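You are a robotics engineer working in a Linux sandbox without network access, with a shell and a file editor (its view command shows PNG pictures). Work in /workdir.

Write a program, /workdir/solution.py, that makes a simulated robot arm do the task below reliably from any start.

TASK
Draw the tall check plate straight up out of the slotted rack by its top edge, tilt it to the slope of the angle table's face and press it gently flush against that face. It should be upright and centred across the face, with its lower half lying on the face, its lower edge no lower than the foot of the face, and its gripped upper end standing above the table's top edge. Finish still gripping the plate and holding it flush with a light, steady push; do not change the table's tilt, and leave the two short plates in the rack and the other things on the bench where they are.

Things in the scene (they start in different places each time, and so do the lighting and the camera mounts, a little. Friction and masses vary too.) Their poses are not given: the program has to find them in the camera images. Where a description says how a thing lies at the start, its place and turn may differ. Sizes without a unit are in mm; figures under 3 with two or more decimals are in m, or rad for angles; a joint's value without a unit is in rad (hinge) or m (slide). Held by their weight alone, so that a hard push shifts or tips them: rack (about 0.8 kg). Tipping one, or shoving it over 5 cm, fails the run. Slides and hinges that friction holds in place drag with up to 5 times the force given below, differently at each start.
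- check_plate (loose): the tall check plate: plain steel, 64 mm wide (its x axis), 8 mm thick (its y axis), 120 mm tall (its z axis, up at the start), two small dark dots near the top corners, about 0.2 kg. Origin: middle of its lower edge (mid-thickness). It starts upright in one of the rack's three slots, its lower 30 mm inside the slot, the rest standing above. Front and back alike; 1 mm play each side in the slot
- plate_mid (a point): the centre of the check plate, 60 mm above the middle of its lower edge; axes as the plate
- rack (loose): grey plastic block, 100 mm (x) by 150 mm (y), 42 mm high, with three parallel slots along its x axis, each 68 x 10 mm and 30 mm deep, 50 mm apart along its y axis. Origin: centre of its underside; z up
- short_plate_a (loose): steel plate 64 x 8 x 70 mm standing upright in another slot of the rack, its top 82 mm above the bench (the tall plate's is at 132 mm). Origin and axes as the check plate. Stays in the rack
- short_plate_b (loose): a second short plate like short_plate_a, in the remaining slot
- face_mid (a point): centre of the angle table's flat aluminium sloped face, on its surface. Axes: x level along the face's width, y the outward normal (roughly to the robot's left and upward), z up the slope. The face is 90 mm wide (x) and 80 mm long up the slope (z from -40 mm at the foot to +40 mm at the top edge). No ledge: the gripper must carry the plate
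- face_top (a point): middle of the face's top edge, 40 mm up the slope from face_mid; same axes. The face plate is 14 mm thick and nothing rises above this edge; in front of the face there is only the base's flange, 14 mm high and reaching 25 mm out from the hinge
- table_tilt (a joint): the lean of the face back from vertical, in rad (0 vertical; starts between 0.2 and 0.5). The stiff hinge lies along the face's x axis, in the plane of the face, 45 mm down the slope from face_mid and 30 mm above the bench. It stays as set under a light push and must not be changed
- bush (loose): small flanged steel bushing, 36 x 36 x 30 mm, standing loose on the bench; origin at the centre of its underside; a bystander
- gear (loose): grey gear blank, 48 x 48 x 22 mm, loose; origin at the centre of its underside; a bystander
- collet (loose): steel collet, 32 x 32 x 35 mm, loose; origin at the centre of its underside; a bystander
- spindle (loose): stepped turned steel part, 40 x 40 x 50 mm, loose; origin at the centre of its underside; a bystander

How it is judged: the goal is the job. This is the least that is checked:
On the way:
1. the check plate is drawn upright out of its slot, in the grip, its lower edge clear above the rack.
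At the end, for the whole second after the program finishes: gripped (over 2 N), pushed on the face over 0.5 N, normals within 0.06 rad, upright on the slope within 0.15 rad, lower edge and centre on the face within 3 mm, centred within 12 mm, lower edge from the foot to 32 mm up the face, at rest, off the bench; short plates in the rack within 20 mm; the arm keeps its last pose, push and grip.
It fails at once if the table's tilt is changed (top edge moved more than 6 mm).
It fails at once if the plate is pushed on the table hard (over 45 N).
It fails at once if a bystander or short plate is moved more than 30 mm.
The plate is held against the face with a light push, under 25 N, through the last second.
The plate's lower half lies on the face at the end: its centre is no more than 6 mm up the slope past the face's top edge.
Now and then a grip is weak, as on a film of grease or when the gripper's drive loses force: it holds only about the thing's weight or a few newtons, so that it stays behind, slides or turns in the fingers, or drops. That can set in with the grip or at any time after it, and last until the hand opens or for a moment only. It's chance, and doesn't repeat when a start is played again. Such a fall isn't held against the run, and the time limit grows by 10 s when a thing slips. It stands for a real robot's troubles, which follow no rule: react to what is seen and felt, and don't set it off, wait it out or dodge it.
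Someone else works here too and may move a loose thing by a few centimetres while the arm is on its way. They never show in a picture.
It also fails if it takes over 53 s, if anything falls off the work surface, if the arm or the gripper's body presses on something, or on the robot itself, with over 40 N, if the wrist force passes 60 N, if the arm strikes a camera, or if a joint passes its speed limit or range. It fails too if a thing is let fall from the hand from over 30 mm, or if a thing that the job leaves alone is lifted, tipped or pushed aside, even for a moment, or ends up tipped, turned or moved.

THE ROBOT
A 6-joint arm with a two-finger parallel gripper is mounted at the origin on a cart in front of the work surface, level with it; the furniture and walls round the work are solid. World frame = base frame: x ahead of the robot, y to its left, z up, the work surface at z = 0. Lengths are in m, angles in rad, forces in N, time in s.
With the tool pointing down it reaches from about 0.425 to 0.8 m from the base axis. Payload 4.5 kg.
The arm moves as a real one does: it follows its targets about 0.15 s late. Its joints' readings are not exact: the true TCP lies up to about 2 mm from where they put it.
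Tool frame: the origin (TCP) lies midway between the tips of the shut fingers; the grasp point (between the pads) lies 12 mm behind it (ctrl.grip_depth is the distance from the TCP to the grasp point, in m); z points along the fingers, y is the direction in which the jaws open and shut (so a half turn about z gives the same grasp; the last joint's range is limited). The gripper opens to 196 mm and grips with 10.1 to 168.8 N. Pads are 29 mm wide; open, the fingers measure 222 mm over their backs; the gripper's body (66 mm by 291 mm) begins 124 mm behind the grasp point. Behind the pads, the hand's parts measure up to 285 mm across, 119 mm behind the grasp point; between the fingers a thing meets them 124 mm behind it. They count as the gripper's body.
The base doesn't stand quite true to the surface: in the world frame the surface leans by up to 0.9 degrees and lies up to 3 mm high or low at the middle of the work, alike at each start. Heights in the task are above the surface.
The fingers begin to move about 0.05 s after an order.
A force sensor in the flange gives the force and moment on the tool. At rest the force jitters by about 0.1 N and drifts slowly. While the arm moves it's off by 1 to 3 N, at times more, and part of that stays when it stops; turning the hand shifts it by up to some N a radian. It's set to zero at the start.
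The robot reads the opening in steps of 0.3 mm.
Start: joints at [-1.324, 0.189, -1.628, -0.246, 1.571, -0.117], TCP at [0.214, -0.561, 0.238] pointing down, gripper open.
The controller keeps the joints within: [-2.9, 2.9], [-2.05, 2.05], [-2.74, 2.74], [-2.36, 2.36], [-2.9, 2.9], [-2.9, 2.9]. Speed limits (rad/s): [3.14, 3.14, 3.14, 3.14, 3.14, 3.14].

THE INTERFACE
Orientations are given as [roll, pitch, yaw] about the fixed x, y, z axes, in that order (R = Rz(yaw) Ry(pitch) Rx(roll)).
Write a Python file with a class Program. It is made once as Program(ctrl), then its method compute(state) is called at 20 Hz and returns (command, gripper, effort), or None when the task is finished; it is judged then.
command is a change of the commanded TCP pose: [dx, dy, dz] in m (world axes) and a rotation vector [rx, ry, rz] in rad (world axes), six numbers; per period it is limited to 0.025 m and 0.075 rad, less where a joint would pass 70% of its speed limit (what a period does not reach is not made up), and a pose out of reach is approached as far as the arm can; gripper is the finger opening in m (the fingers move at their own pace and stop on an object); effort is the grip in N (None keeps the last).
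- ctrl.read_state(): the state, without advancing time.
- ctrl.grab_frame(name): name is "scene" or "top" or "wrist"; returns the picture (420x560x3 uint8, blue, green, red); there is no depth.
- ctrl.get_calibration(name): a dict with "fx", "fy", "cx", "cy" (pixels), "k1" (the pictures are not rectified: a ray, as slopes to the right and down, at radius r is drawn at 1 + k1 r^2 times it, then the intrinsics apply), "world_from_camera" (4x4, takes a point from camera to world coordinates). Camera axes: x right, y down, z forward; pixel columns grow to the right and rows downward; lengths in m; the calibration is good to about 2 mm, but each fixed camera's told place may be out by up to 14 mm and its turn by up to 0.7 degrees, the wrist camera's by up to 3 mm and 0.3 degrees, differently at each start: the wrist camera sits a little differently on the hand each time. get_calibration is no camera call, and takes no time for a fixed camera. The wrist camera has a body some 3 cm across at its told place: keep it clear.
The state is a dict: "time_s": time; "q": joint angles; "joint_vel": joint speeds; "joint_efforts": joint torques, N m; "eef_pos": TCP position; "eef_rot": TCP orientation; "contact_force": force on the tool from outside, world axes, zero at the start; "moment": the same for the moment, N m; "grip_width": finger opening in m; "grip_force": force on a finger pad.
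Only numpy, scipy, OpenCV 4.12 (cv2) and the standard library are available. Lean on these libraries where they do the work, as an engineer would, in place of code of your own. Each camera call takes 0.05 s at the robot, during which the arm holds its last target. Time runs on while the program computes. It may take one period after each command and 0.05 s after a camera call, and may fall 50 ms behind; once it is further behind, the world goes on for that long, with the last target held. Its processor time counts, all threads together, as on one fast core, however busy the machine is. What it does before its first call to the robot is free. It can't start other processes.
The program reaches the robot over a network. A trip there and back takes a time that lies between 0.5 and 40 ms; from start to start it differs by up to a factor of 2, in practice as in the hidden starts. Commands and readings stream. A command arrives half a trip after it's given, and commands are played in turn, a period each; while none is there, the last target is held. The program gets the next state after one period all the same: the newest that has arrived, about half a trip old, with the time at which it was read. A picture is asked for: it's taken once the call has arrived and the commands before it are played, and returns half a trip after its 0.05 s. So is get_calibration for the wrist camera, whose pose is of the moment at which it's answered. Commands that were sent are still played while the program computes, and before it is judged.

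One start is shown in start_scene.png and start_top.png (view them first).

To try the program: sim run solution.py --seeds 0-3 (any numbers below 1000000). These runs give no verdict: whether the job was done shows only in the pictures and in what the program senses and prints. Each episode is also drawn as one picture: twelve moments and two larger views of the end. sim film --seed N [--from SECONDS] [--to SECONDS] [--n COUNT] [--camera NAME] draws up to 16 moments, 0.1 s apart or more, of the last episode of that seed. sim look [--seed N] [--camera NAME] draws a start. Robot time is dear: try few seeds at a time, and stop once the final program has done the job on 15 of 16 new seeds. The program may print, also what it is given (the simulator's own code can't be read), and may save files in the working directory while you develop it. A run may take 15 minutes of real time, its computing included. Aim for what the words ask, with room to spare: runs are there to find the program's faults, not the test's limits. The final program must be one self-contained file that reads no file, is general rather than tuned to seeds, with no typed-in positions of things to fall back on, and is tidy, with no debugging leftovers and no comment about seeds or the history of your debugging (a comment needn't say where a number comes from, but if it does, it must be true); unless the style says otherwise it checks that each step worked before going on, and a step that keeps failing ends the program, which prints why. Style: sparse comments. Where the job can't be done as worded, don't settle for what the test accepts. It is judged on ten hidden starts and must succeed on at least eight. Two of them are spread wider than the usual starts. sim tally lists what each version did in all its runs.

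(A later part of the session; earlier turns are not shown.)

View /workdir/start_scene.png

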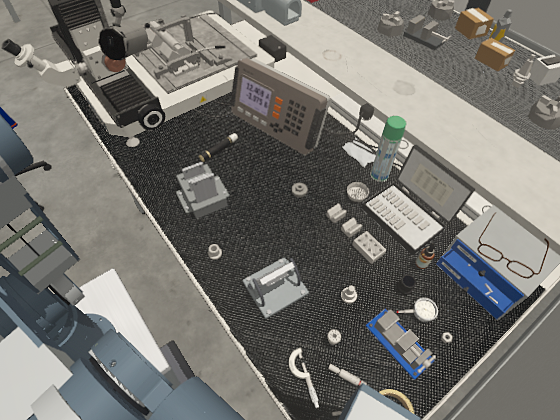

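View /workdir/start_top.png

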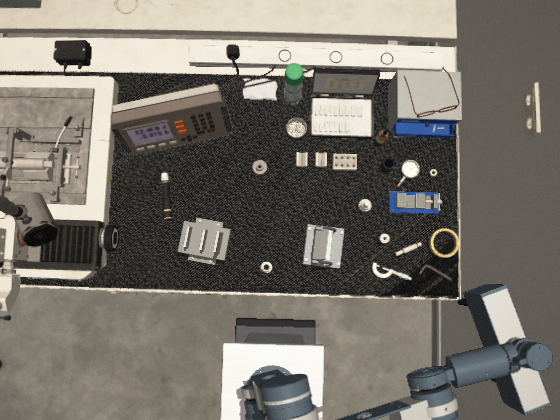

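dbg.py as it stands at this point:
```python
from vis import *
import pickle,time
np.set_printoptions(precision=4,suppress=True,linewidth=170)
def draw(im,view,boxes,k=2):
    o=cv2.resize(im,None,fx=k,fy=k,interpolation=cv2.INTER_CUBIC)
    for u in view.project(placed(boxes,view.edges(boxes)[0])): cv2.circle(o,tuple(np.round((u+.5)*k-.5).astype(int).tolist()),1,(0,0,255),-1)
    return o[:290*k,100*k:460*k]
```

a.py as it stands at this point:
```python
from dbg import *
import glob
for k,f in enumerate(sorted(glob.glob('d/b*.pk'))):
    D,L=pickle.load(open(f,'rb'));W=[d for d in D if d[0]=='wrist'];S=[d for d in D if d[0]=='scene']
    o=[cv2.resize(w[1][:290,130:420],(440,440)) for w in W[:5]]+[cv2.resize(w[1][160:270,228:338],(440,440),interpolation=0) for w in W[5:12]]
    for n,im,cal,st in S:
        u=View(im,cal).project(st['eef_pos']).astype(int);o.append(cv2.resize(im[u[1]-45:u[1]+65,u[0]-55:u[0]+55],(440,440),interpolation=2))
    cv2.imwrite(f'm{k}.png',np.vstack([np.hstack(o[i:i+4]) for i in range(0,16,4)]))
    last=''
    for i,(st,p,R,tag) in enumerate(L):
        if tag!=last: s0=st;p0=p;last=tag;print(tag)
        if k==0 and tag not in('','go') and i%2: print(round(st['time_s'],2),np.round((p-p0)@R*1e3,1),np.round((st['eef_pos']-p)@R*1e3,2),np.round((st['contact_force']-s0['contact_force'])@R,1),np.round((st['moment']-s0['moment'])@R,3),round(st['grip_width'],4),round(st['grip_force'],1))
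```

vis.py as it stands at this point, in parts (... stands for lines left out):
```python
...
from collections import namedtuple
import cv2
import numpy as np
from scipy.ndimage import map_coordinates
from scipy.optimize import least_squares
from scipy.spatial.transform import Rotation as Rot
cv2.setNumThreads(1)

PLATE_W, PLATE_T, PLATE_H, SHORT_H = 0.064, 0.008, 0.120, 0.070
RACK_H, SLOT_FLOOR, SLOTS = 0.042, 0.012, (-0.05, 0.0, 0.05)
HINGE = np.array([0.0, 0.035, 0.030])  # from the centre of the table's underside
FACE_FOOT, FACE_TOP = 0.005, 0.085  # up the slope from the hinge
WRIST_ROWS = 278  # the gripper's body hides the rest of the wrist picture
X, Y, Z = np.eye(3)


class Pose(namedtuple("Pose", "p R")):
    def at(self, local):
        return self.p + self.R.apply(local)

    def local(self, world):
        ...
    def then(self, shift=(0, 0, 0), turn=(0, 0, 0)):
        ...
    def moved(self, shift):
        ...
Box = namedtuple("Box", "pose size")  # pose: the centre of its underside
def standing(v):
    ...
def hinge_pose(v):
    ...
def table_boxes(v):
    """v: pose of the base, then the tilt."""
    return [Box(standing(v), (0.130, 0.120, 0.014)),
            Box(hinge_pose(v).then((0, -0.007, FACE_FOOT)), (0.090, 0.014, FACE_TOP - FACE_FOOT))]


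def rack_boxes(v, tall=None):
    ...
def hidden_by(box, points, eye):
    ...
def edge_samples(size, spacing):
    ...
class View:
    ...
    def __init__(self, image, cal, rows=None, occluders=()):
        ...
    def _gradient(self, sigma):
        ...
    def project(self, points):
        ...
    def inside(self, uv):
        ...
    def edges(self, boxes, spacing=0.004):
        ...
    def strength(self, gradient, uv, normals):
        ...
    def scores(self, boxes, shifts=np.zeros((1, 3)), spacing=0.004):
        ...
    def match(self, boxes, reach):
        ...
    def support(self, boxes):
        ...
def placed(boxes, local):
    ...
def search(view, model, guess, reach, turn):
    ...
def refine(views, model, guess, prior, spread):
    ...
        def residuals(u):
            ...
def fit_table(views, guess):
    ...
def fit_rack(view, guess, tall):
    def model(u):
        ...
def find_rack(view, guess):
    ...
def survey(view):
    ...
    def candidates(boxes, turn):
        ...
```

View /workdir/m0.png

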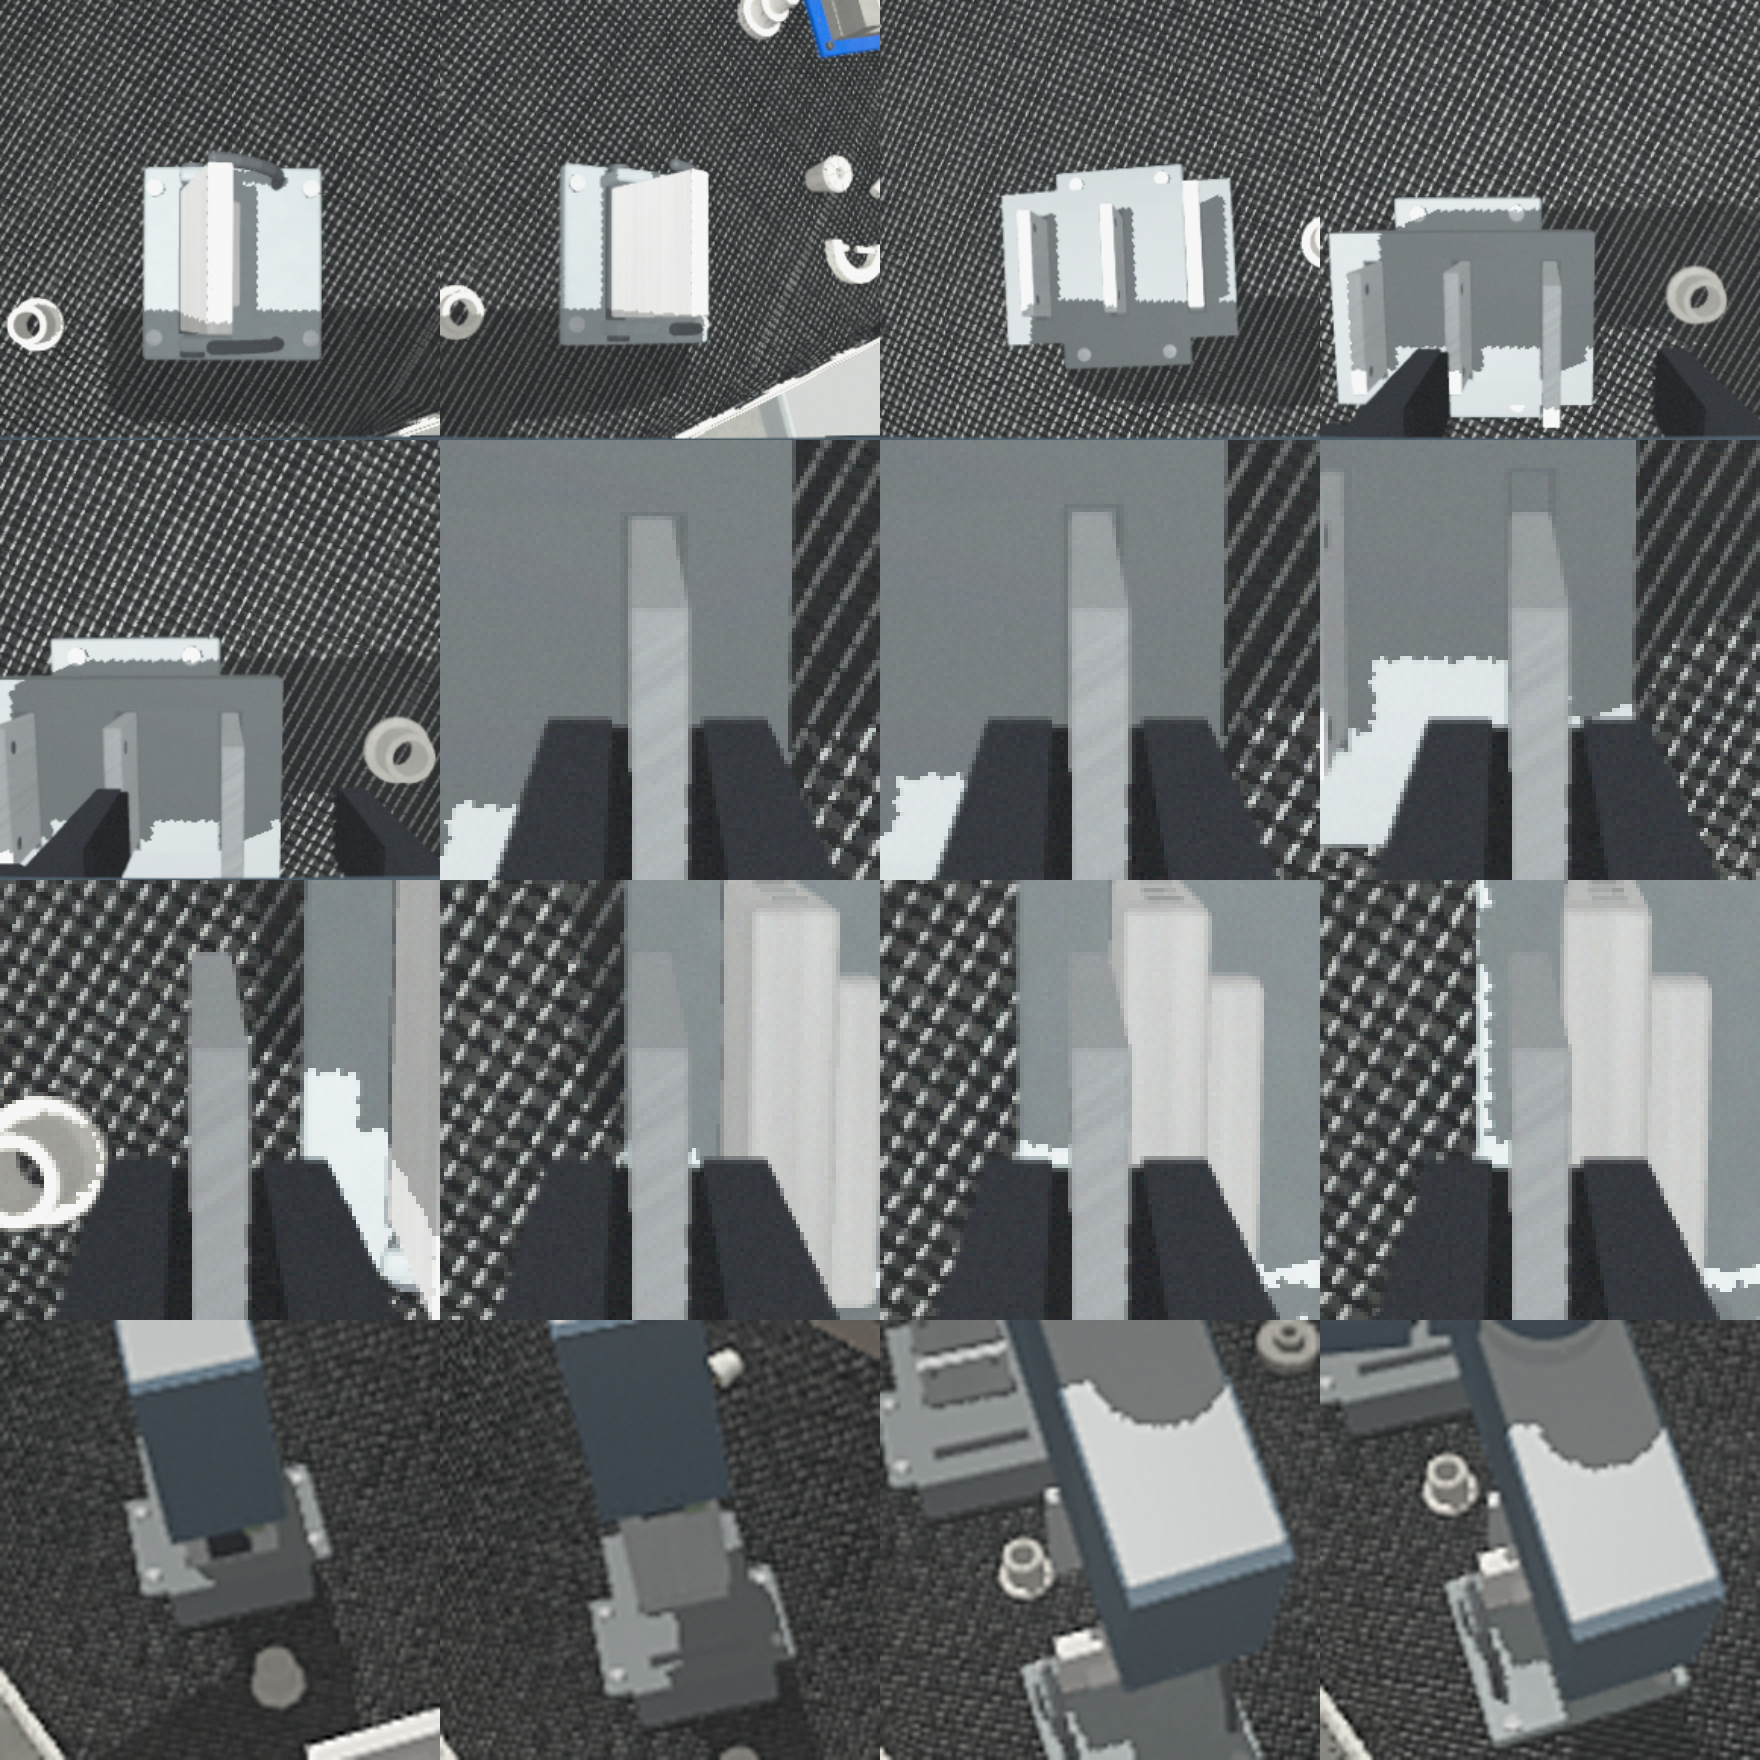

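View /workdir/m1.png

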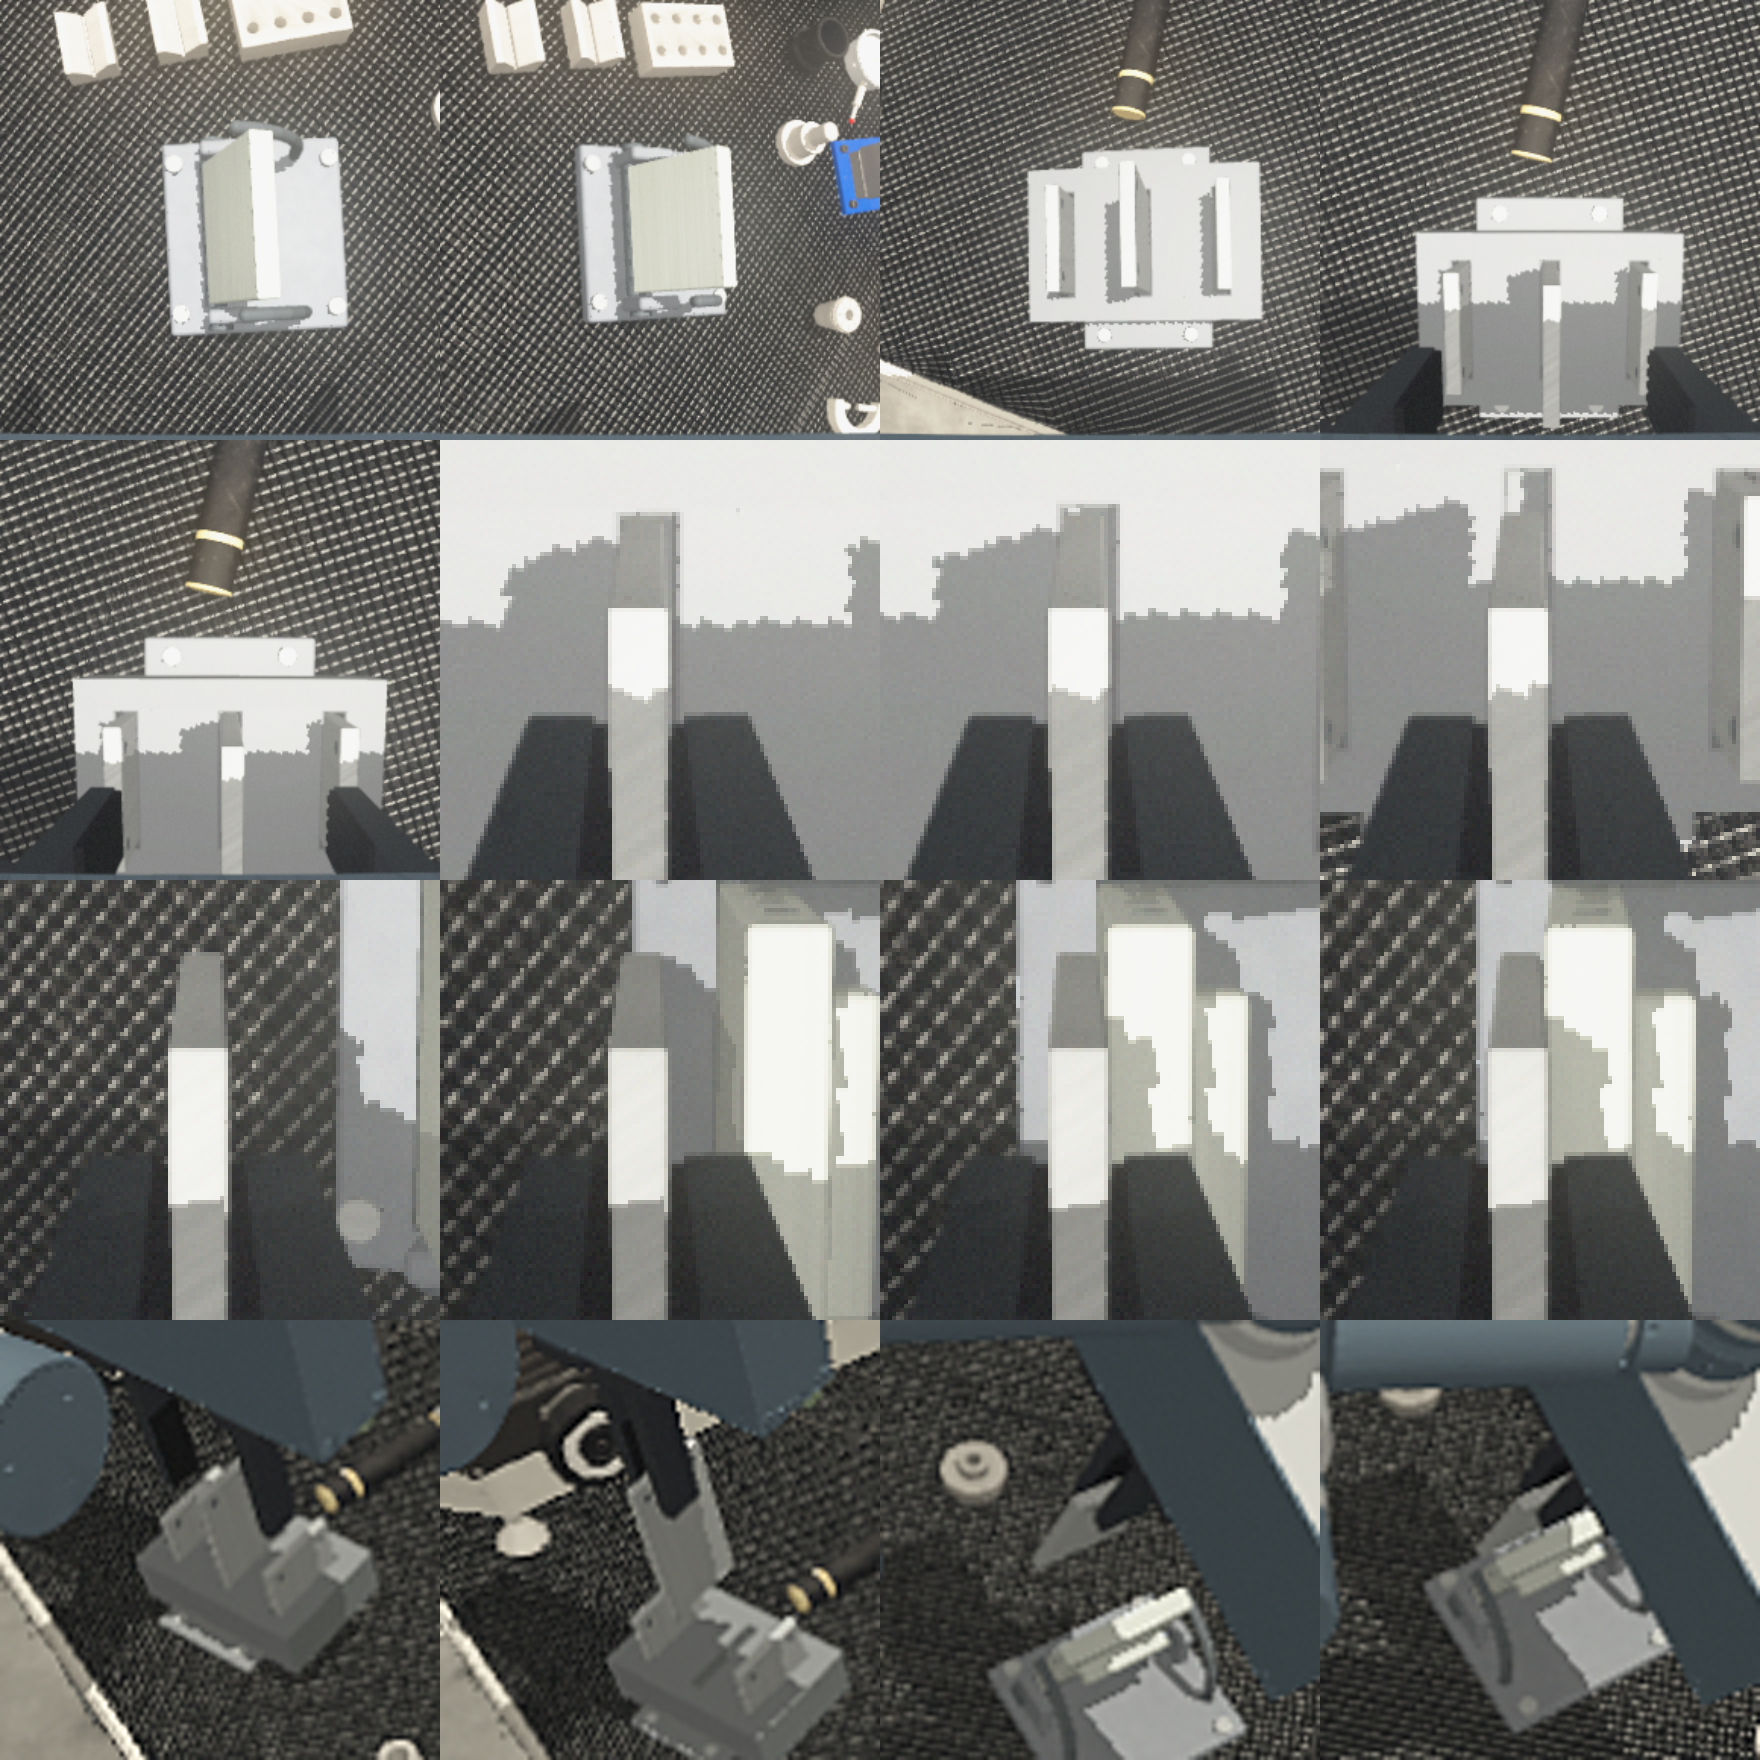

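```bash
cd /workdir; cat > a.py <<'E'
from dbg import *
import glob
def tb(v):
    return [Box(standing(v),(v[7],v[8],v[10])),Box(standing(v).then((0,v[9],.03),v[6]*X).then((0,-.007,.005)),(.09,.014,.08))]
for k,f in enumerate(sorted(glob.glob('d/*.pk'))):
    D,L=pickle.load(open(f,'rb'));W=[d for d in D if d[0]=='wrist'];V=[View(w[1],w[2],278) for w in W]
    r,t,s=survey(View(*D[0][1:3]));v,q=fit_table(V[:2 if k else 1],t);print(v,q,fit_table(V[:1],t))
    g=np.r_[v,.129,.119,.035,.013];u=refine(V[:2],tb,g,g*([1,1,1,0,0]+[1]*6),[1,1,1,.005,.005,1,1,1,1,1,.002]);print(' ',u)
    st=W[0][3];h=Pose(st['eef_pos'],Rot.from_euler('xyz',st['eef_rot']));print(h.local(V[0].eye))
    if k:
        r,q,tall=find_rack(V[2],r)
        for i in (2,3,4,5): a,q=fit_rack(V[i],r,tall);print('  ',a,q)
        st=W[7][3];h=Pose(st['eef_pos'],Rot.from_euler('xyz',st['eef_rot']));print(V[7].project(h.at([[.032,-.004,-.03],[.032,.004,-.03],[.032,0,.09]])))
        for tag in ('press[0, 0, 0]','press[0.04, 0, 0]','press[-0.04, 0, 0]','press[0, 0, 0.05]'):
            l=[x for x in L if x[3]==tag];R=l[0][2];m=np.array([(x[0]['moment']-l[0][0]['moment'])@R for x in l]);d=np.array([(x[0]['eef_pos']-l[0][1])@R for x in l]);i=np.argmax(m[:,0]>.4);print(tag,d[i,1],m[i],m[-1])
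E
python3 a.py
```

```text
[ 0.5863 -0.1548 -0.0056  0.0009  0.002  -0.1091  0.3468] 0.979757085020243 (array([ 0.5863, -0.1548, -0.0056,  0.0009,  0.002 , -0.1091,  0.3468]), 0.979757085020243)
  [ 0.5859 -0.1543 -0.002  -0.0022  0.0018 -0.1065  0.3365  0.129   0.119   0.0334  0.013 ]
[ 0.0698 -0.0025 -0.2456]
[ 0.4526 -0.1174 -0.0008  0.0022  0.0058 -0.3236  0.2387] 0.8689655172413793 (array([ 0.4532, -0.1172, -0.0029, -0.0002,  0.0011, -0.3239,  0.2467]), 0.9402985074626866)
  [ 0.4527 -0.1172  0.0007 -0.0002  0.0041 -0.3229  0.2559  0.129   0.119   0.036   0.013 ]
[ 0.0698 -0.0025 -0.2456]
   [ 0.5017  0.1571  0.0024  0.0062  0.0037 -0.3815  0.0002  0.0003] 0.8711864406779661
   [ 0.5021  0.1566  0.0027  0.007   0.0068 -0.3837 -0.      0.0002] 0.8309037900874635
   [ 0.5024  0.1564  0.0016  0.0083  0.0026 -0.3819  0.0002  0.0002] 0.8473282442748091
   [ 0.5026  0.1563  0.0017  0.0068  0.0018 -0.381   0.0002  0.0002] 0.8863636363636364
[[274.4786 203.6649]
 [290.0779 203.6701]
 [280.6035 177.4262]]
press[0, 0, 0] 0.007715949459061945 [ 0.6149 -0.0144  0.0535] [ 2.1243 -0.3283  0.1721]
press[0.04, 0, 0] 0.006425454057727391 [ 0.8651 -0.0677  0.0566] [ 1.9263 -0.3101  0.1144]
press[-0.04, 0, 0] 0.006339617955536233 [ 0.6486 -0.0423  0.0307] [ 2.0882 -0.2085  0.1041]
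press[0, 0, 0.05] 0.006251733849365222 [ 0.5145 -0.0336 -0.0465] [ 1.928  -0.3073 -0.2036]
[ 0.5886 -0.1575 -0.0035  0.0018  0.0159 -0.1501  0.3422] 0.9213483146067416 (array([ 0.5892, -0.1573, -0.0064,  0.0009,  0.0122, -0.1493,  0.3488]), 0.9523809523809523)
  [ 0.5881 -0.1571 -0.0029 -0.0004  0.0218 -0.1504  0.3401  0.129   0.119   0.0345  0.013 ]
[ 0.0698 -0.0025 -0.2456]
   [ 0.4537  0.3103  0.0022  0.0074  0.0008  0.3644  0.0002 -0.    ] 0.9518900343642611
   [ 0.454   0.3098  0.003   0.0052  0.0035  0.3636  0.0002 -0.0005] 0.8
   [ 0.4545  0.3098  0.0017  0.0048 -0.0002  0.3625  0.0003 -0.0003] 0.7740585774058577
   [ 0.4544  0.3109  0.0013 -0.0018 -0.0036  0.3669  0.0003  0.0005] 0.9214876033057852
[[274.3829 203.6678]
 [289.9824 203.6725]
 [280.5156 177.429 ]]
press[0, 0, 0] 0.008458000189630756 [ 0.445  -0.0348 -0.0296] [ 2.2388 -0.3111 -0.0811]
press[0.04, 0, 0] 0.007927883992849438 [ 0.8788 -0.117  -0.0615] [ 1.9639 -0.3482 -0.0683]
press[-0.04, 0, 0] 0.00707815435895476 [ 0.4899 -0.0354 -0.052 ] [ 1.9939 -0.1907 -0.096 ]
press[0, 0, 0.05] 0.00682647046785358 [ 0.44   -0.0619 -0.0516] [ 2.1143 -0.3608 -0.2047]
```

```bash
cd /workdir; sed -i 's/(0.130, 0.120, 0.014)/(0.129, 0.119, 0.014)/; s/^X, Y, Z = np.eye(3)/X, Y, Z = np.eye(3)\n\nBITE = 0.030  # how far the fingertips reach down the plate\nGRIP_LIGHT, GRIP_FIRM, GRIP_HARD = 15.0, 70.0, 160.0\nSEAT = 0.011  # the plate'"'"'s lower edge above the foot of the face\nOVERLAP = FACE_TOP - FACE_FOOT - SEAT\nPUSH = 5.0\nSENSOR_BACK = 0.28  # from the TCP back to the force sensor/' vis.py
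cat > mot.py <<'E'


def brightness(view, points):
    uv = view.project(points)
    return np.log(map_coordinates(view.grey, [uv[..., 1], uv[..., 0]], float, order=1, mode="nearest") + 10)


def jaw_offset(view, hand, opening):
    """Where, along the tool's y, the camera sees the middle of the gap between the dark pads."""
    offsets = np.arange(-0.006, 0.006, 0.0001)

    def strip(ys):
        grid = np.stack(np.meshgrid(np.linspace(-0.008, 0.008, 9), ys, [0.0]), -1).reshape(-1, 3)
        return brightness(view, hand.at(grid)).reshape(len(ys), -1).mean(1)

    steps = [strip(offsets + side * (opening / 2 - 6e-4)) - strip(offsets + side * (opening / 2 + 6e-4))
             for side in (-1, 1)]
    left, right = (offsets[step.argmax()] for step in steps)
    return (left + right) / 2 if abs(left - right) < 0.003 else 0.0


def held_edges(view, plate):
    """Contrast at the held plate's near top corner, near bottom corner and long edges."""
    half, across = PLATE_W / 2, np.linspace(-0.0025, 0.0025, 5)

    def contrast(points, direction):
        points = plate.at(points)
        gap = 0.0025 * np.linalg.norm(points - view.eye, axis=1, keepdims=True) * direction
        return brightness(view, points + gap) - brightness(view, points - gap)

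    right, down = view.axes.T[:2]
    top = np.median(contrast([(half, y, PLATE_H) for y in across], down))
    bottom = contrast([(half, y, 0) for y in across], down)
    flanks = [(half, y, z) for y in (-0.004, 0.004) for z in np.linspace(0.005, 0.115, 10)]
    return max(top, 0), abs(np.median(bottom)), np.abs(contrast(flanks, right))


def held_score(view, plate):
    top, bottom, flanks = held_edges(view, plate)
    side = brightness(view, plate.at([(PLATE_W / 2, y, z) for y in (-0.002, 0, 0.002)
                                      for z in np.linspace(0.008, 0.114, 20)]))
    return (2 * top / (top + 0.05) + bottom / (bottom + 0.1) + (flanks / (flanks + 0.1)).mean()
            - 2 * side.std() / (side.std() + 0.05))


def look_pose(place, roll):
    """Hand pose that shows the thing at place to the wrist camera, from one side by roll."""
    pitch = np.interp(np.hypot(*place[:2]), (0.42, 0.50), (0.0, -0.17))
    R = Rot.from_euler("ZXY", [place[5], roll, pitch]) * Rot.from_rotvec(np.pi * X)
    return Pose(np.r_[place[:2], 0.06] - R.apply([0.035, 0, 0.14 + 0.11 * abs(roll)]), R)


def unit(v):
    return v / np.linalg.norm(v)


class Retry(Exception):
    """A step went wrong in a way that a fresh grip may put right."""


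class GiveUp(Exception):
    """The job cannot go on."""


class Program:
    def __init__(self, ctrl):
        self.ctrl = ctrl
        self.state = ctrl.read_state()
        self.target = self.hand()
        self.opening, self.effort = self.state["grip_width"], GRIP_LIGHT
        self.camera_shift = 0.0
        self.rack = self.slot = self.seat = None
        self.held = None  # the plate's pose in the tool frame while it is gripped
        self.steps = self.job()

    def compute(self, state):
        self.state = state
        try:
            return next(self.steps), self.opening, self.effort
        except GiveUp as why:
            print(f"Stopped: {why}")
        except StopIteration:
            pass
        return None

    def hand(self):
        return Pose(np.array(self.state["eef_pos"]), Rot.from_euler("xyz", self.state["eef_rot"]))

    def plate(self, held=None):
        held, hand = held or self.held, self.hand()
        return Pose(hand.at(held.p), hand.R * held.R)

    def hand_for(self, plate):
        R = plate.R * self.held.R.inv()
        return Pose(plate.p - R.apply(self.held.p), R)

    def wrist_view(self):
        image, cal = self.ctrl.grab_frame("wrist"), dict(self.ctrl.get_calibration("wrist"))
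        hand = self.hand()
        cal["world_from_camera"] = np.array(cal["world_from_camera"])
        cal["world_from_camera"][:3, 3] += hand.R.apply(self.camera_shift * Y)
        middle = self.state["grip_width"] / 2 + 0.008
        fingers = [Box(hand.then((0, y, -0.13)), (0.036, 0.02, 0.133)) for y in (-middle, middle)]
        return View(image, cal, WRIST_ROWS, fingers)

    def step(self, pose):
        command = np.r_[pose.p - self.target.p, (pose.R * self.target.R.inv()).as_rotvec()]
        self.target = pose
        yield command
        if self.held and self.state["grip_width"] < PLATE_T / 2:
            self.held = None
            raise Retry("the plate left the fingers")

    def wait(self, periods):
        for _ in range(periods):
            yield from self.step(self.target)

    def average(self, key, periods=4):
        readings = []
        for _ in range(periods):
            yield from self.wait(1)
            readings.append(self.state[key])
        return np.mean(readings, 0)

    def move(self, goal, speed=0.26, settle=7, guard=25.0):
        """Eased straight move; it backs off and raises Retry if it meets more than guard newtons."""
        start, force = self.target, np.array(self.state["contact_force"])
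        shift, turn = goal.p - start.p, (goal.R * start.R.inv()).as_rotvec()
        n = int(20 * max(np.linalg.norm(shift) / speed, np.linalg.norm(turn) / 0.7, 0.4))
        for i in range(1, n + settle + 1):
            u = 0.5 - 0.5 * np.cos(np.pi * min(i / n, 1))
            yield from self.step(Pose(start.p + u * shift, Rot.from_rotvec(u * turn) * start.R))
            if np.linalg.norm(self.state["contact_force"] - force) > guard:
                back = self.hand().p - 0.004 * unit(shift + 1e-9) - self.target.p
                for _ in range(3):
                    yield from self.step(self.target.moved(back / 3))
                raise Retry("the hand met something on its way")

    def job(self):
        self.rack, table, score = survey(View(self.ctrl.grab_frame("top"), self.ctrl.get_calibration("top")))
        if score < 0.3:
            raise GiveUp("the rack and the table were not found from above")
        for _ in range(5):
            try:
                if self.seat is None:
                    yield from self.measure_table(table)
                if self.held is None:
                    yield from self.locate_rack()
                    yield from self.grip()
                    yield from self.draw()
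                yield from self.carry()
                yield from self.lay_flush()
                return
            except Retry as why:
                print(f"{self.state['time_s']:.1f} s: {why}")
                yield from self.withdraw()
        raise GiveUp("too many steps went wrong")

    def withdraw(self):
        if self.held is None:
            self.opening = max(self.opening, 0.04)
        try:
            yield from self.wait(5)
            yield from self.move(self.target.moved(max(0.2 - self.target.p[2], 0) * Z), settle=0)
        except Retry as why:
            print(f"While backing away: {why}")

    def measure_table(self, guess):
        views = []
        for roll in (0.0, -0.5):
            yield from self.move(look_pose(guess, roll))
            views.append(self.wrist_view())
        table, support = fit_table(views, guess)
        if support < 0.75 and abs(guess[5]) > 0.5:  # from above the base is nearly square
            other = guess.copy()
            other[5] -= np.sign(guess[5]) * np.pi / 2
            table, support = max((table, support), fit_table(views, other), key=lambda fit: fit[1])
        if support < 0.6:
            raise Retry("the table was not recognised")
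        print(f"Table: tilt {table[6]:.3f} rad, yaw {table[5]:.3f} rad, edge support {support:.2f}")
        self.seat = hinge_pose(table).then((0, PLATE_T / 2, FACE_FOOT + SEAT))

    def locate_rack(self):
        self.opening = 0.19
        for roll in (0.15, 0.3):
            yield from self.move(look_pose(self.rack, roll))
            rack, support, slot = find_rack(self.wrist_view(), self.rack)
            if support > 0.7:
                print(f"Rack: tall plate at {slot * 1e3:.0f} mm, edge support {support:.2f}")
                self.rack, self.slot = rack, slot
                return
        raise GiveUp("the rack with the tall plate in it was not recognised")

    def grip_pose(self):
        return rack_boxes(self.rack, self.slot)[-1].pose.then((PLATE_H - BITE) * Z, np.pi * X)

    def track_rack(self, view):
        """Updates the rack's pose and returns how far that moves the grip."""
        before = self.grip_pose()
        rack, support = fit_rack(view, self.rack, self.slot)
        if support < 0.7:
            guess = search(view, lambda v: rack_boxes(v, self.slot), self.rack, 0.066, 0.4)
            rack, support = max((rack, support), fit_rack(view, guess, self.slot), key=lambda fit: fit[1])
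        if support < 0.55:
            raise Retry("the rack is no longer where it was seen")
        self.rack = rack
        ends = np.outer((-0.5, 0.5), PLATE_W * X)
        return np.linalg.norm(self.grip_pose().at(ends) - before.at(ends), axis=1).max()

    def grip(self):
        self.opening, self.effort = 0.02, GRIP_LIGHT
        yield from self.move(self.grip_pose().moved((BITE + 0.025) * Z))
        view = self.wrist_view()
        offset = jaw_offset(view, self.hand(), self.state["grip_width"])
        self.camera_shift -= offset
        view.eye -= self.hand().R.apply(offset * Y)
        self.opening = 0.09
        if self.track_rack(view) > 0.008:
            yield from self.move(self.grip_pose().moved((BITE + 0.025) * Z), settle=2)
        yield from self.move(self.grip_pose(), 0.08, guard=12.0)
        yield from self.close_on_plate()

    def close_on_plate(self):
        for _ in range(4):
            moved = self.track_rack(self.wrist_view())
            if moved > 0.035:
                raise Retry("the rack was moved")
            if moved < 0.003:
                break
            yield from self.move(self.grip_pose(), 0.08, guard=12.0)
        self.opening, self.effort = 0.0, GRIP_LIGHT
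        yield from self.move(self.grip_pose(), settle=5, guard=15.0)
        self.effort = GRIP_FIRM
        yield from self.wait(4)
        if abs(self.state["grip_width"] - PLATE_T) > 0.002:
            raise Retry("the fingers did not close on the plate")
        view = self.wrist_view()
        options = [Pose(np.array([x, 0, PLATE_H - BITE]), Rot.from_rotvec(np.pi * X))
                   for x in np.arange(-0.003, 0.003, 0.0001)]
        contrast = np.array([held_edges(view, self.plate(held))[0] for held in options])
        if contrast.max() < 0.03:
            raise Retry("the plate is not centred in the fingers")
        self.held = options[int(np.median(np.flatnonzero(contrast > 0.8 * contrast.max())))]

    def slipped(self):
        """Looks at the held plate; if it has moved in the fingers, updates its pose there."""
        view = self.wrist_view()
        if held_edges(view, self.plate())[0] > 0.03 and held_score(view, self.plate()) > 1.0:
            return False
        pivot = -self.ctrl.grip_depth * Z

        def shifted(slide, turn):
            R = Rot.from_rotvec(turn * Y)
            return Pose(pivot + R.apply(self.held.p + slide * Z - pivot), R * self.held.R)

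        def score(change):
            return held_score(view, self.plate(shifted(*change))) - 5 * abs(change[0]) - abs(change[1])

        slide, turn = max(((s, t) for s in np.arange(-3, 16) * 0.002 for t in np.arange(-12, 21) * 0.012), key=score)
        if abs(slide) < 0.003 and abs(turn) < 0.03:
            return False
        print(f"{self.state['time_s']:.1f} s: the plate slid {slide * 1e3:.0f} mm and turned {turn:.2f} rad")
        self.held, self.effort = shifted(slide, turn), GRIP_HARD
        return True

    def draw(self):
        for _ in range(3):
            start, resting = self.target, self.plate()
            up = resting.R.apply(Z)
            for height in (0.018, 0.042):
                yield from self.move(start.moved(height * up), 0.05, settle=5, guard=15.0)
                if self.slipped() or self.state["grip_force"] < GRIP_FIRM / 2:
                    break
            else:
                return
            print(f"{self.state['time_s']:.1f} s: weak grip, setting the plate back to grip it again")
            yield from self.move(self.hand_for(resting.moved(0.003 * up)), 0.05, settle=3, guard=12.0)
            self.held, self.opening = None, 0.05
            yield from self.wait(4)
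            yield from self.move(start)
            yield from self.close_on_plate()
        raise GiveUp("the plate keeps slipping as it is drawn")

    def carry(self):
        start = self.plate()
        in_front = self.seat.local(np.r_[start.p[:2], self.seat.p[2]])[1] > 0.05
        height = 0.100 if in_front else 0.135  # over the short plates, or over the table too
        yield from self.move(self.target.moved(max(height - start.p[2], 0) * Z), 0.1, settle=0)
        front = self.seat.then(0.02 * Y)
        yield from self.move(self.hand_for(front.moved((height - front.p[2]) * Z)), 0.18, settle=5)
        self.slipped()
        yield from self.move(self.hand_for(self.seat.then(0.009 * Y)), 0.09, guard=12.0)

    def push(self, zero):
        """Push on the face, from the moment, which is far steadier than the force."""
        lever = self.plate().at(OVERLAP / 2 * Z) - self.hand().at(-SENSOR_BACK * Z)
        per_newton = np.cross(lever, self.seat.R.apply(Y))
        return (self.state["moment"] - zero) @ per_newton / (per_newton @ per_newton)

    def touch(self, gap, turn=(0, 0, 0)):
        """Creeps on to the face, turned from flush; returns the plate's pose there and the free moment."""
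        middle = OVERLAP / 2 * Z
        yield from self.move(self.hand_for(self.seat.then(middle + gap * Y, turn).then(-middle)), 0.05, 3, 15.0)
        zero = yield from self.average("moment", 2)
        normal = self.seat.R.apply(Y)
        before, felt = self.plate(), 0.0
        for _ in range(int((gap + 0.012) / 0.00025)):
            yield from self.step(self.target.moved(-0.00025 * normal))
            plate, push = self.plate(), self.push(zero)
            if push > 1.0:
                yield from self.step(self.target.moved(0.0005 * normal))
                return plate.moved((before.p - plate.p) * (push - 1.0) / (push - felt)), zero
            before, felt = plate, push
        raise Retry("the face was not felt where it was seen")

    def feel_face(self):
        """Corrects the face's plane from three touches, each made with one corner of the overlap."""
        gap = 0.008
        for _ in range(3):
            corners = []
            for lean, twist in ((-1, 1), (1, 1), (1, -1)):
                plate, _ = yield from self.touch(gap, 0.035 * np.array([lean, 0, twist]))
                corners.append(plate.at((-twist * PLATE_W / 2, 0, OVERLAP * (lean > 0))))
                self.seat = self.seat.then(self.seat.local(corners[-1]) * Y)
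                gap = 0.0045
            normal = unit(np.cross(corners[1] - corners[0], corners[2] - corners[1]))
            turn = np.cross(self.seat.R.apply(Y), normal)
            self.seat = Pose(self.seat.p + normal * (normal @ (corners[0] - self.seat.p)),
                             Rot.from_rotvec(turn) * self.seat.R)
            print(f"Touch corrects the face's normal by {np.linalg.norm(turn):.3f} rad")
            if np.linalg.norm(turn) < 0.03:
                return
        raise Retry("the touches do not agree on the face's slope")

    def lay_flush(self):
        self.slipped()
        yield from self.feel_face()
        for _ in range(4):
            plate, zero = yield from self.touch(0.003)
            gap = self.seat.local(plate.at(OVERLAP / 2 * Z))[1]
            if abs(gap) > 0.001:
                yield from self.feel_face()
                continue
            for _ in range(18):
                advance = np.clip(2e-5 * (PUSH - self.push(zero)), -3e-4, 1e-4)
                yield from self.step(self.target.moved(-advance * self.seat.R.apply(Y)))
            yield from self.wait(4)
            self.slipped()
            plate, push = self.plate(), self.push(zero)
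            across, _, up = self.seat.local(plate.p)
            askew = (plate.R * self.seat.R.inv()).magnitude()
            if max(abs(across), abs(up)) < 0.006 and askew < 0.06 and PUSH / 2 < push < 2 * PUSH:
                print(f"Flush: gap {gap * 1e3:.1f} mm, push {push:.1f} N, grip {self.state['grip_force']:.0f} N")
                return
        raise GiveUp("the plate does not settle flush on the face")
E
cat > devtail.py <<'E'


import pickle as _pk, time as _t
_P=Program
class _C:
    def __init__(s,c,o): s.c=c;s.o=o;s.grip_depth=c.grip_depth;s.D=[]
    def read_state(s): return s.c.read_state()
    def grab_frame(s,n): s.im=s.c.grab_frame(n);return s.im
    def get_calibration(s,n):
        c=s.c.get_calibration(n);h=s.o.held;s.D.append((n,s.im,c,s.o.state,s.o.camera_shift,h and (h.p,h.R.as_rotvec())));return c
class Program(_P):
    def __init__(s,c): s.L=[];super().__init__(_C(c,s))
    def slipped(s):
        r=super().slipped();v=s.v;print('  chk',round(s.state['time_s'],1),np.round(held_edges(v,s.plate())[:2],2),round(held_score(v,s.plate()),2),round(s.state['grip_force'],1),end=';');return r
    def wrist_view(s): s.v=super().wrist_view();return s.v
    def track_rack(s,v):
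        m=super().track_rack(v);print('  trk',round(m*1e3,1),round(v.support(rack_boxes(s.rack,s.slot)),2),round(s.camera_shift*1e3,1),end=';');return m
    def compute(s,st):
        s.L.append((st,s.target.p,s.target.R.as_matrix()));r=super().compute(st)
        if r is None:
            n='d/r%d.pk'%int(abs(s.ctrl.D[0][2]['world_from_camera'][0,3])*1e6);print(n,'rack',s.rack[[0,1,5]].round(3),'seat',s.seat and s.seat.p.round(3));_pk.dump((s.ctrl.D,s.L),open(n,'wb'))
        return r
E
cat vis.py mot.py > solution.py; cat solution.py devtail.py > dev.py; time sim run dev.py --seeds 1-6
```

```text
seed 1: ran (23.95 s, 0.82 s of it while the program computed)
  peaks (forces smoothed over 0.04 s; joint_speed as a share of its limit): {'wrist_N': 5.45, 'joint_speed': 0.38}
  printed:
    Table: tilt 0.344 rad, yaw -0.153 rad, edge support 0.93
    Rack: tall plate at 0 mm, edge support 0.95
      trk 3.4 0.9 2.3;  trk 1.6 0.93 2.3;  chk 9.7 [0.4  0.28] 2.48 70.0;  chk 10.4 [0.4  0.03] 1.42 70.0;  chk 13.7 [0.5  0.02] 1.26 70.0;  chk 14.8 [0.46 0.01] 1.12 70.0;Touch corrects the face's normal by 0.009 rad
      chk 22.6 [0.45 0.01] 1.24 70.0;Flush: gap 0.1 mm, push 5.3 N, grip 70 N
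    d/r383182.pk rack [0.456 0.308 0.364] seat [ 0.594 -0.127  0.043]
seed 2: ran (22.07 s, 0.78 s of it while the program computed)
  peaks (forces smoothed over 0.04 s; joint_speed as a share of its limit): {'wrist_N': 5.38, 'joint_speed': 0.38}
  printed:
    Table: tilt 0.341 rad, yaw -0.109 rad, edge support 0.77
    Rack: tall plate at -50 mm, edge support 0.87
      trk 1.0 0.91 0.0;  trk 1.0 0.89 0.0;  chk 9.3 [0.3  0.05] 2.04 70.0;  chk 10.1 [0.29 0.  ] 1.54 70.0;  chk 12.1 [0.25 0.14] 1.78 70.0;  chk 13.1 [0.28 0.04] 1.24 70.0;Touch corrects the face's normal by 0.016 rad
      chk 20.7 [0.27 0.02] 1.04 70.0;Flush: gap 0.3 mm, push 5.4 N, grip 70 N
    d/r376624.pk rack [ 0.55   0.145 -0.326] seat [ 0.588 -0.121  0.046]
seed 3: ran (22.94 s, 1.0 s of it while the program computed)
  peaks (forces smoothed over 0.04 s; joint_speed as a share of its limit): {'wrist_N': 5.75, 'joint_speed': 0.41}
  printed:
    Table: tilt 0.487 rad, yaw -0.344 rad, edge support 0.89
    Rack: tall plate at 50 mm, edge support 0.84
      trk 1.1 0.93 0.0;  trk 1.2 0.93 0.0;  chk 9.3 [0.09 0.05] 1.5 70.0;  chk 10.0 [0.09 0.01] 1.3 70.0;  chk 12.6 [0.08 0.04] 0.99 70.0;  chk 13.7 [0.09 0.19] 1.83 70.0;Touch corrects the face's normal by 0.010 rad
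      chk 21.6 [0.09 0.03] 1.61 70.0;Flush: gap 0.1 mm, push 6.0 N, grip 70 N
    d/r390915.pk rack [0.565 0.162 0.067] seat [ 0.513 -0.092  0.045]
seed 4: ran (22.5 s, 1.21 s of it while the program computed)
  peaks (forces smoothed over 0.04 s; joint_speed as a share of its limit): {'wrist_N': 5.44, 'joint_speed': 0.48}
  printed:
    Table: tilt 0.480 rad, yaw 0.147 rad, edge support 0.84
    Rack: tall plate at 0 mm, edge support 0.95
      trk 0.8 0.91 0.4;  trk 1.5 0.9 0.4;  chk 9.6 [0.07 0.18] 0.86 70.0;  chk 10.6 [0.07 0.25] 1.01 70.0;12.4 s: the plate slid 4 mm and turned -0.02 rad
      chk 12.4 [0.7  0.37] 2.99 70.0;  chk 13.6 [0.64 0.61] 2.97 160.0;Touch corrects the face's normal by 0.008 rad
      chk 21.1 [0.63 0.6 ] 2.9 160.0;Flush: gap 0.2 mm, push 5.6 N, grip 160 N
    d/r386984.pk rack [ 0.541  0.121 -0.33 ] seat [ 0.573 -0.052  0.043]
seed 5: ran (21.4 s, 0.79 s of it while the program computed)
  peaks (forces smoothed over 0.04 s; joint_speed as a share of its limit): {'wrist_N': 5.8, 'joint_speed': 0.44}
  printed:
    Table: tilt 0.287 rad, yaw 0.041 rad, edge support 0.84
    Rack: tall plate at -50 mm, edge support 0.86
      trk 1.1 0.88 0.0;  trk 0.4 0.85 0.0;  chk 9.5 [0.53 0.04] 1.42 70.0;  chk 10.3 [0.53 0.01] 1.16 70.0;  chk 11.7 [0.4  0.11] 1.51 70.0;  chk 12.7 [0.53 0.01] 1.45 70.0;Touch corrects the face's normal by 0.003 rad
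      chk 20.0 [0.51 0.  ] 1.36 70.0;Flush: gap 0.2 mm, push 5.6 N, grip 70 N
    d/r364051.pk rack [ 0.564  0.16  -0.17 ] seat [0.498 0.021 0.046]
seed 6: ran (23.14 s, 1.01 s of it while the program computed)
  peaks (forces smoothed over 0.04 s; joint_speed as a share of its limit): {'wrist_N': 5.37, 'joint_speed': 0.36}
  printed:
    Table: tilt 0.246 rad, yaw 0.093 rad, edge support 0.93
    Rack: tall plate at -50 mm, edge support 0.93
      trk 1.2 0.91 0.0;  trk 0.9 0.9 0.0;  chk 9.6 [0.53 0.29] 2.16 56.2;  chk 10.4 [0.53 0.  ] 1.24 56.2;  chk 13.3 [0.54 0.12] 1.64 56.2;14.3 s: the plate slid -4 mm and turned -0.02 rad
      chk 14.3 [0.58 0.33] 2.95 56.2;Touch corrects the face's normal by 0.001 rad
      chk 21.8 [0.56 0.33] 3.05 56.2;Flush: gap 0.2 mm, push 5.3 N, grip 56 N
    d/r368321.pk rack [ 0.414  0.233 -0.095] seat [ 0.586 -0.171  0.045]
seed 1 drawn, picture: /workdir/pics/film_12_1.png
seed 2 drawn, picture: /workdir/pics/film_12_2.png
seed 3 drawn, picture: /workdir/pics/film_12_3.png
seed 4 drawn, picture: /workdir/pics/film_12_4.png
seed 5 drawn, picture: /workdir/pics/film_12_5.png
seed 6 drawn, picture: /workdir/pics/film_12_6.png
6 run

real	1m19.453s
user	0m0.011s
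sys	0m0.017s
```

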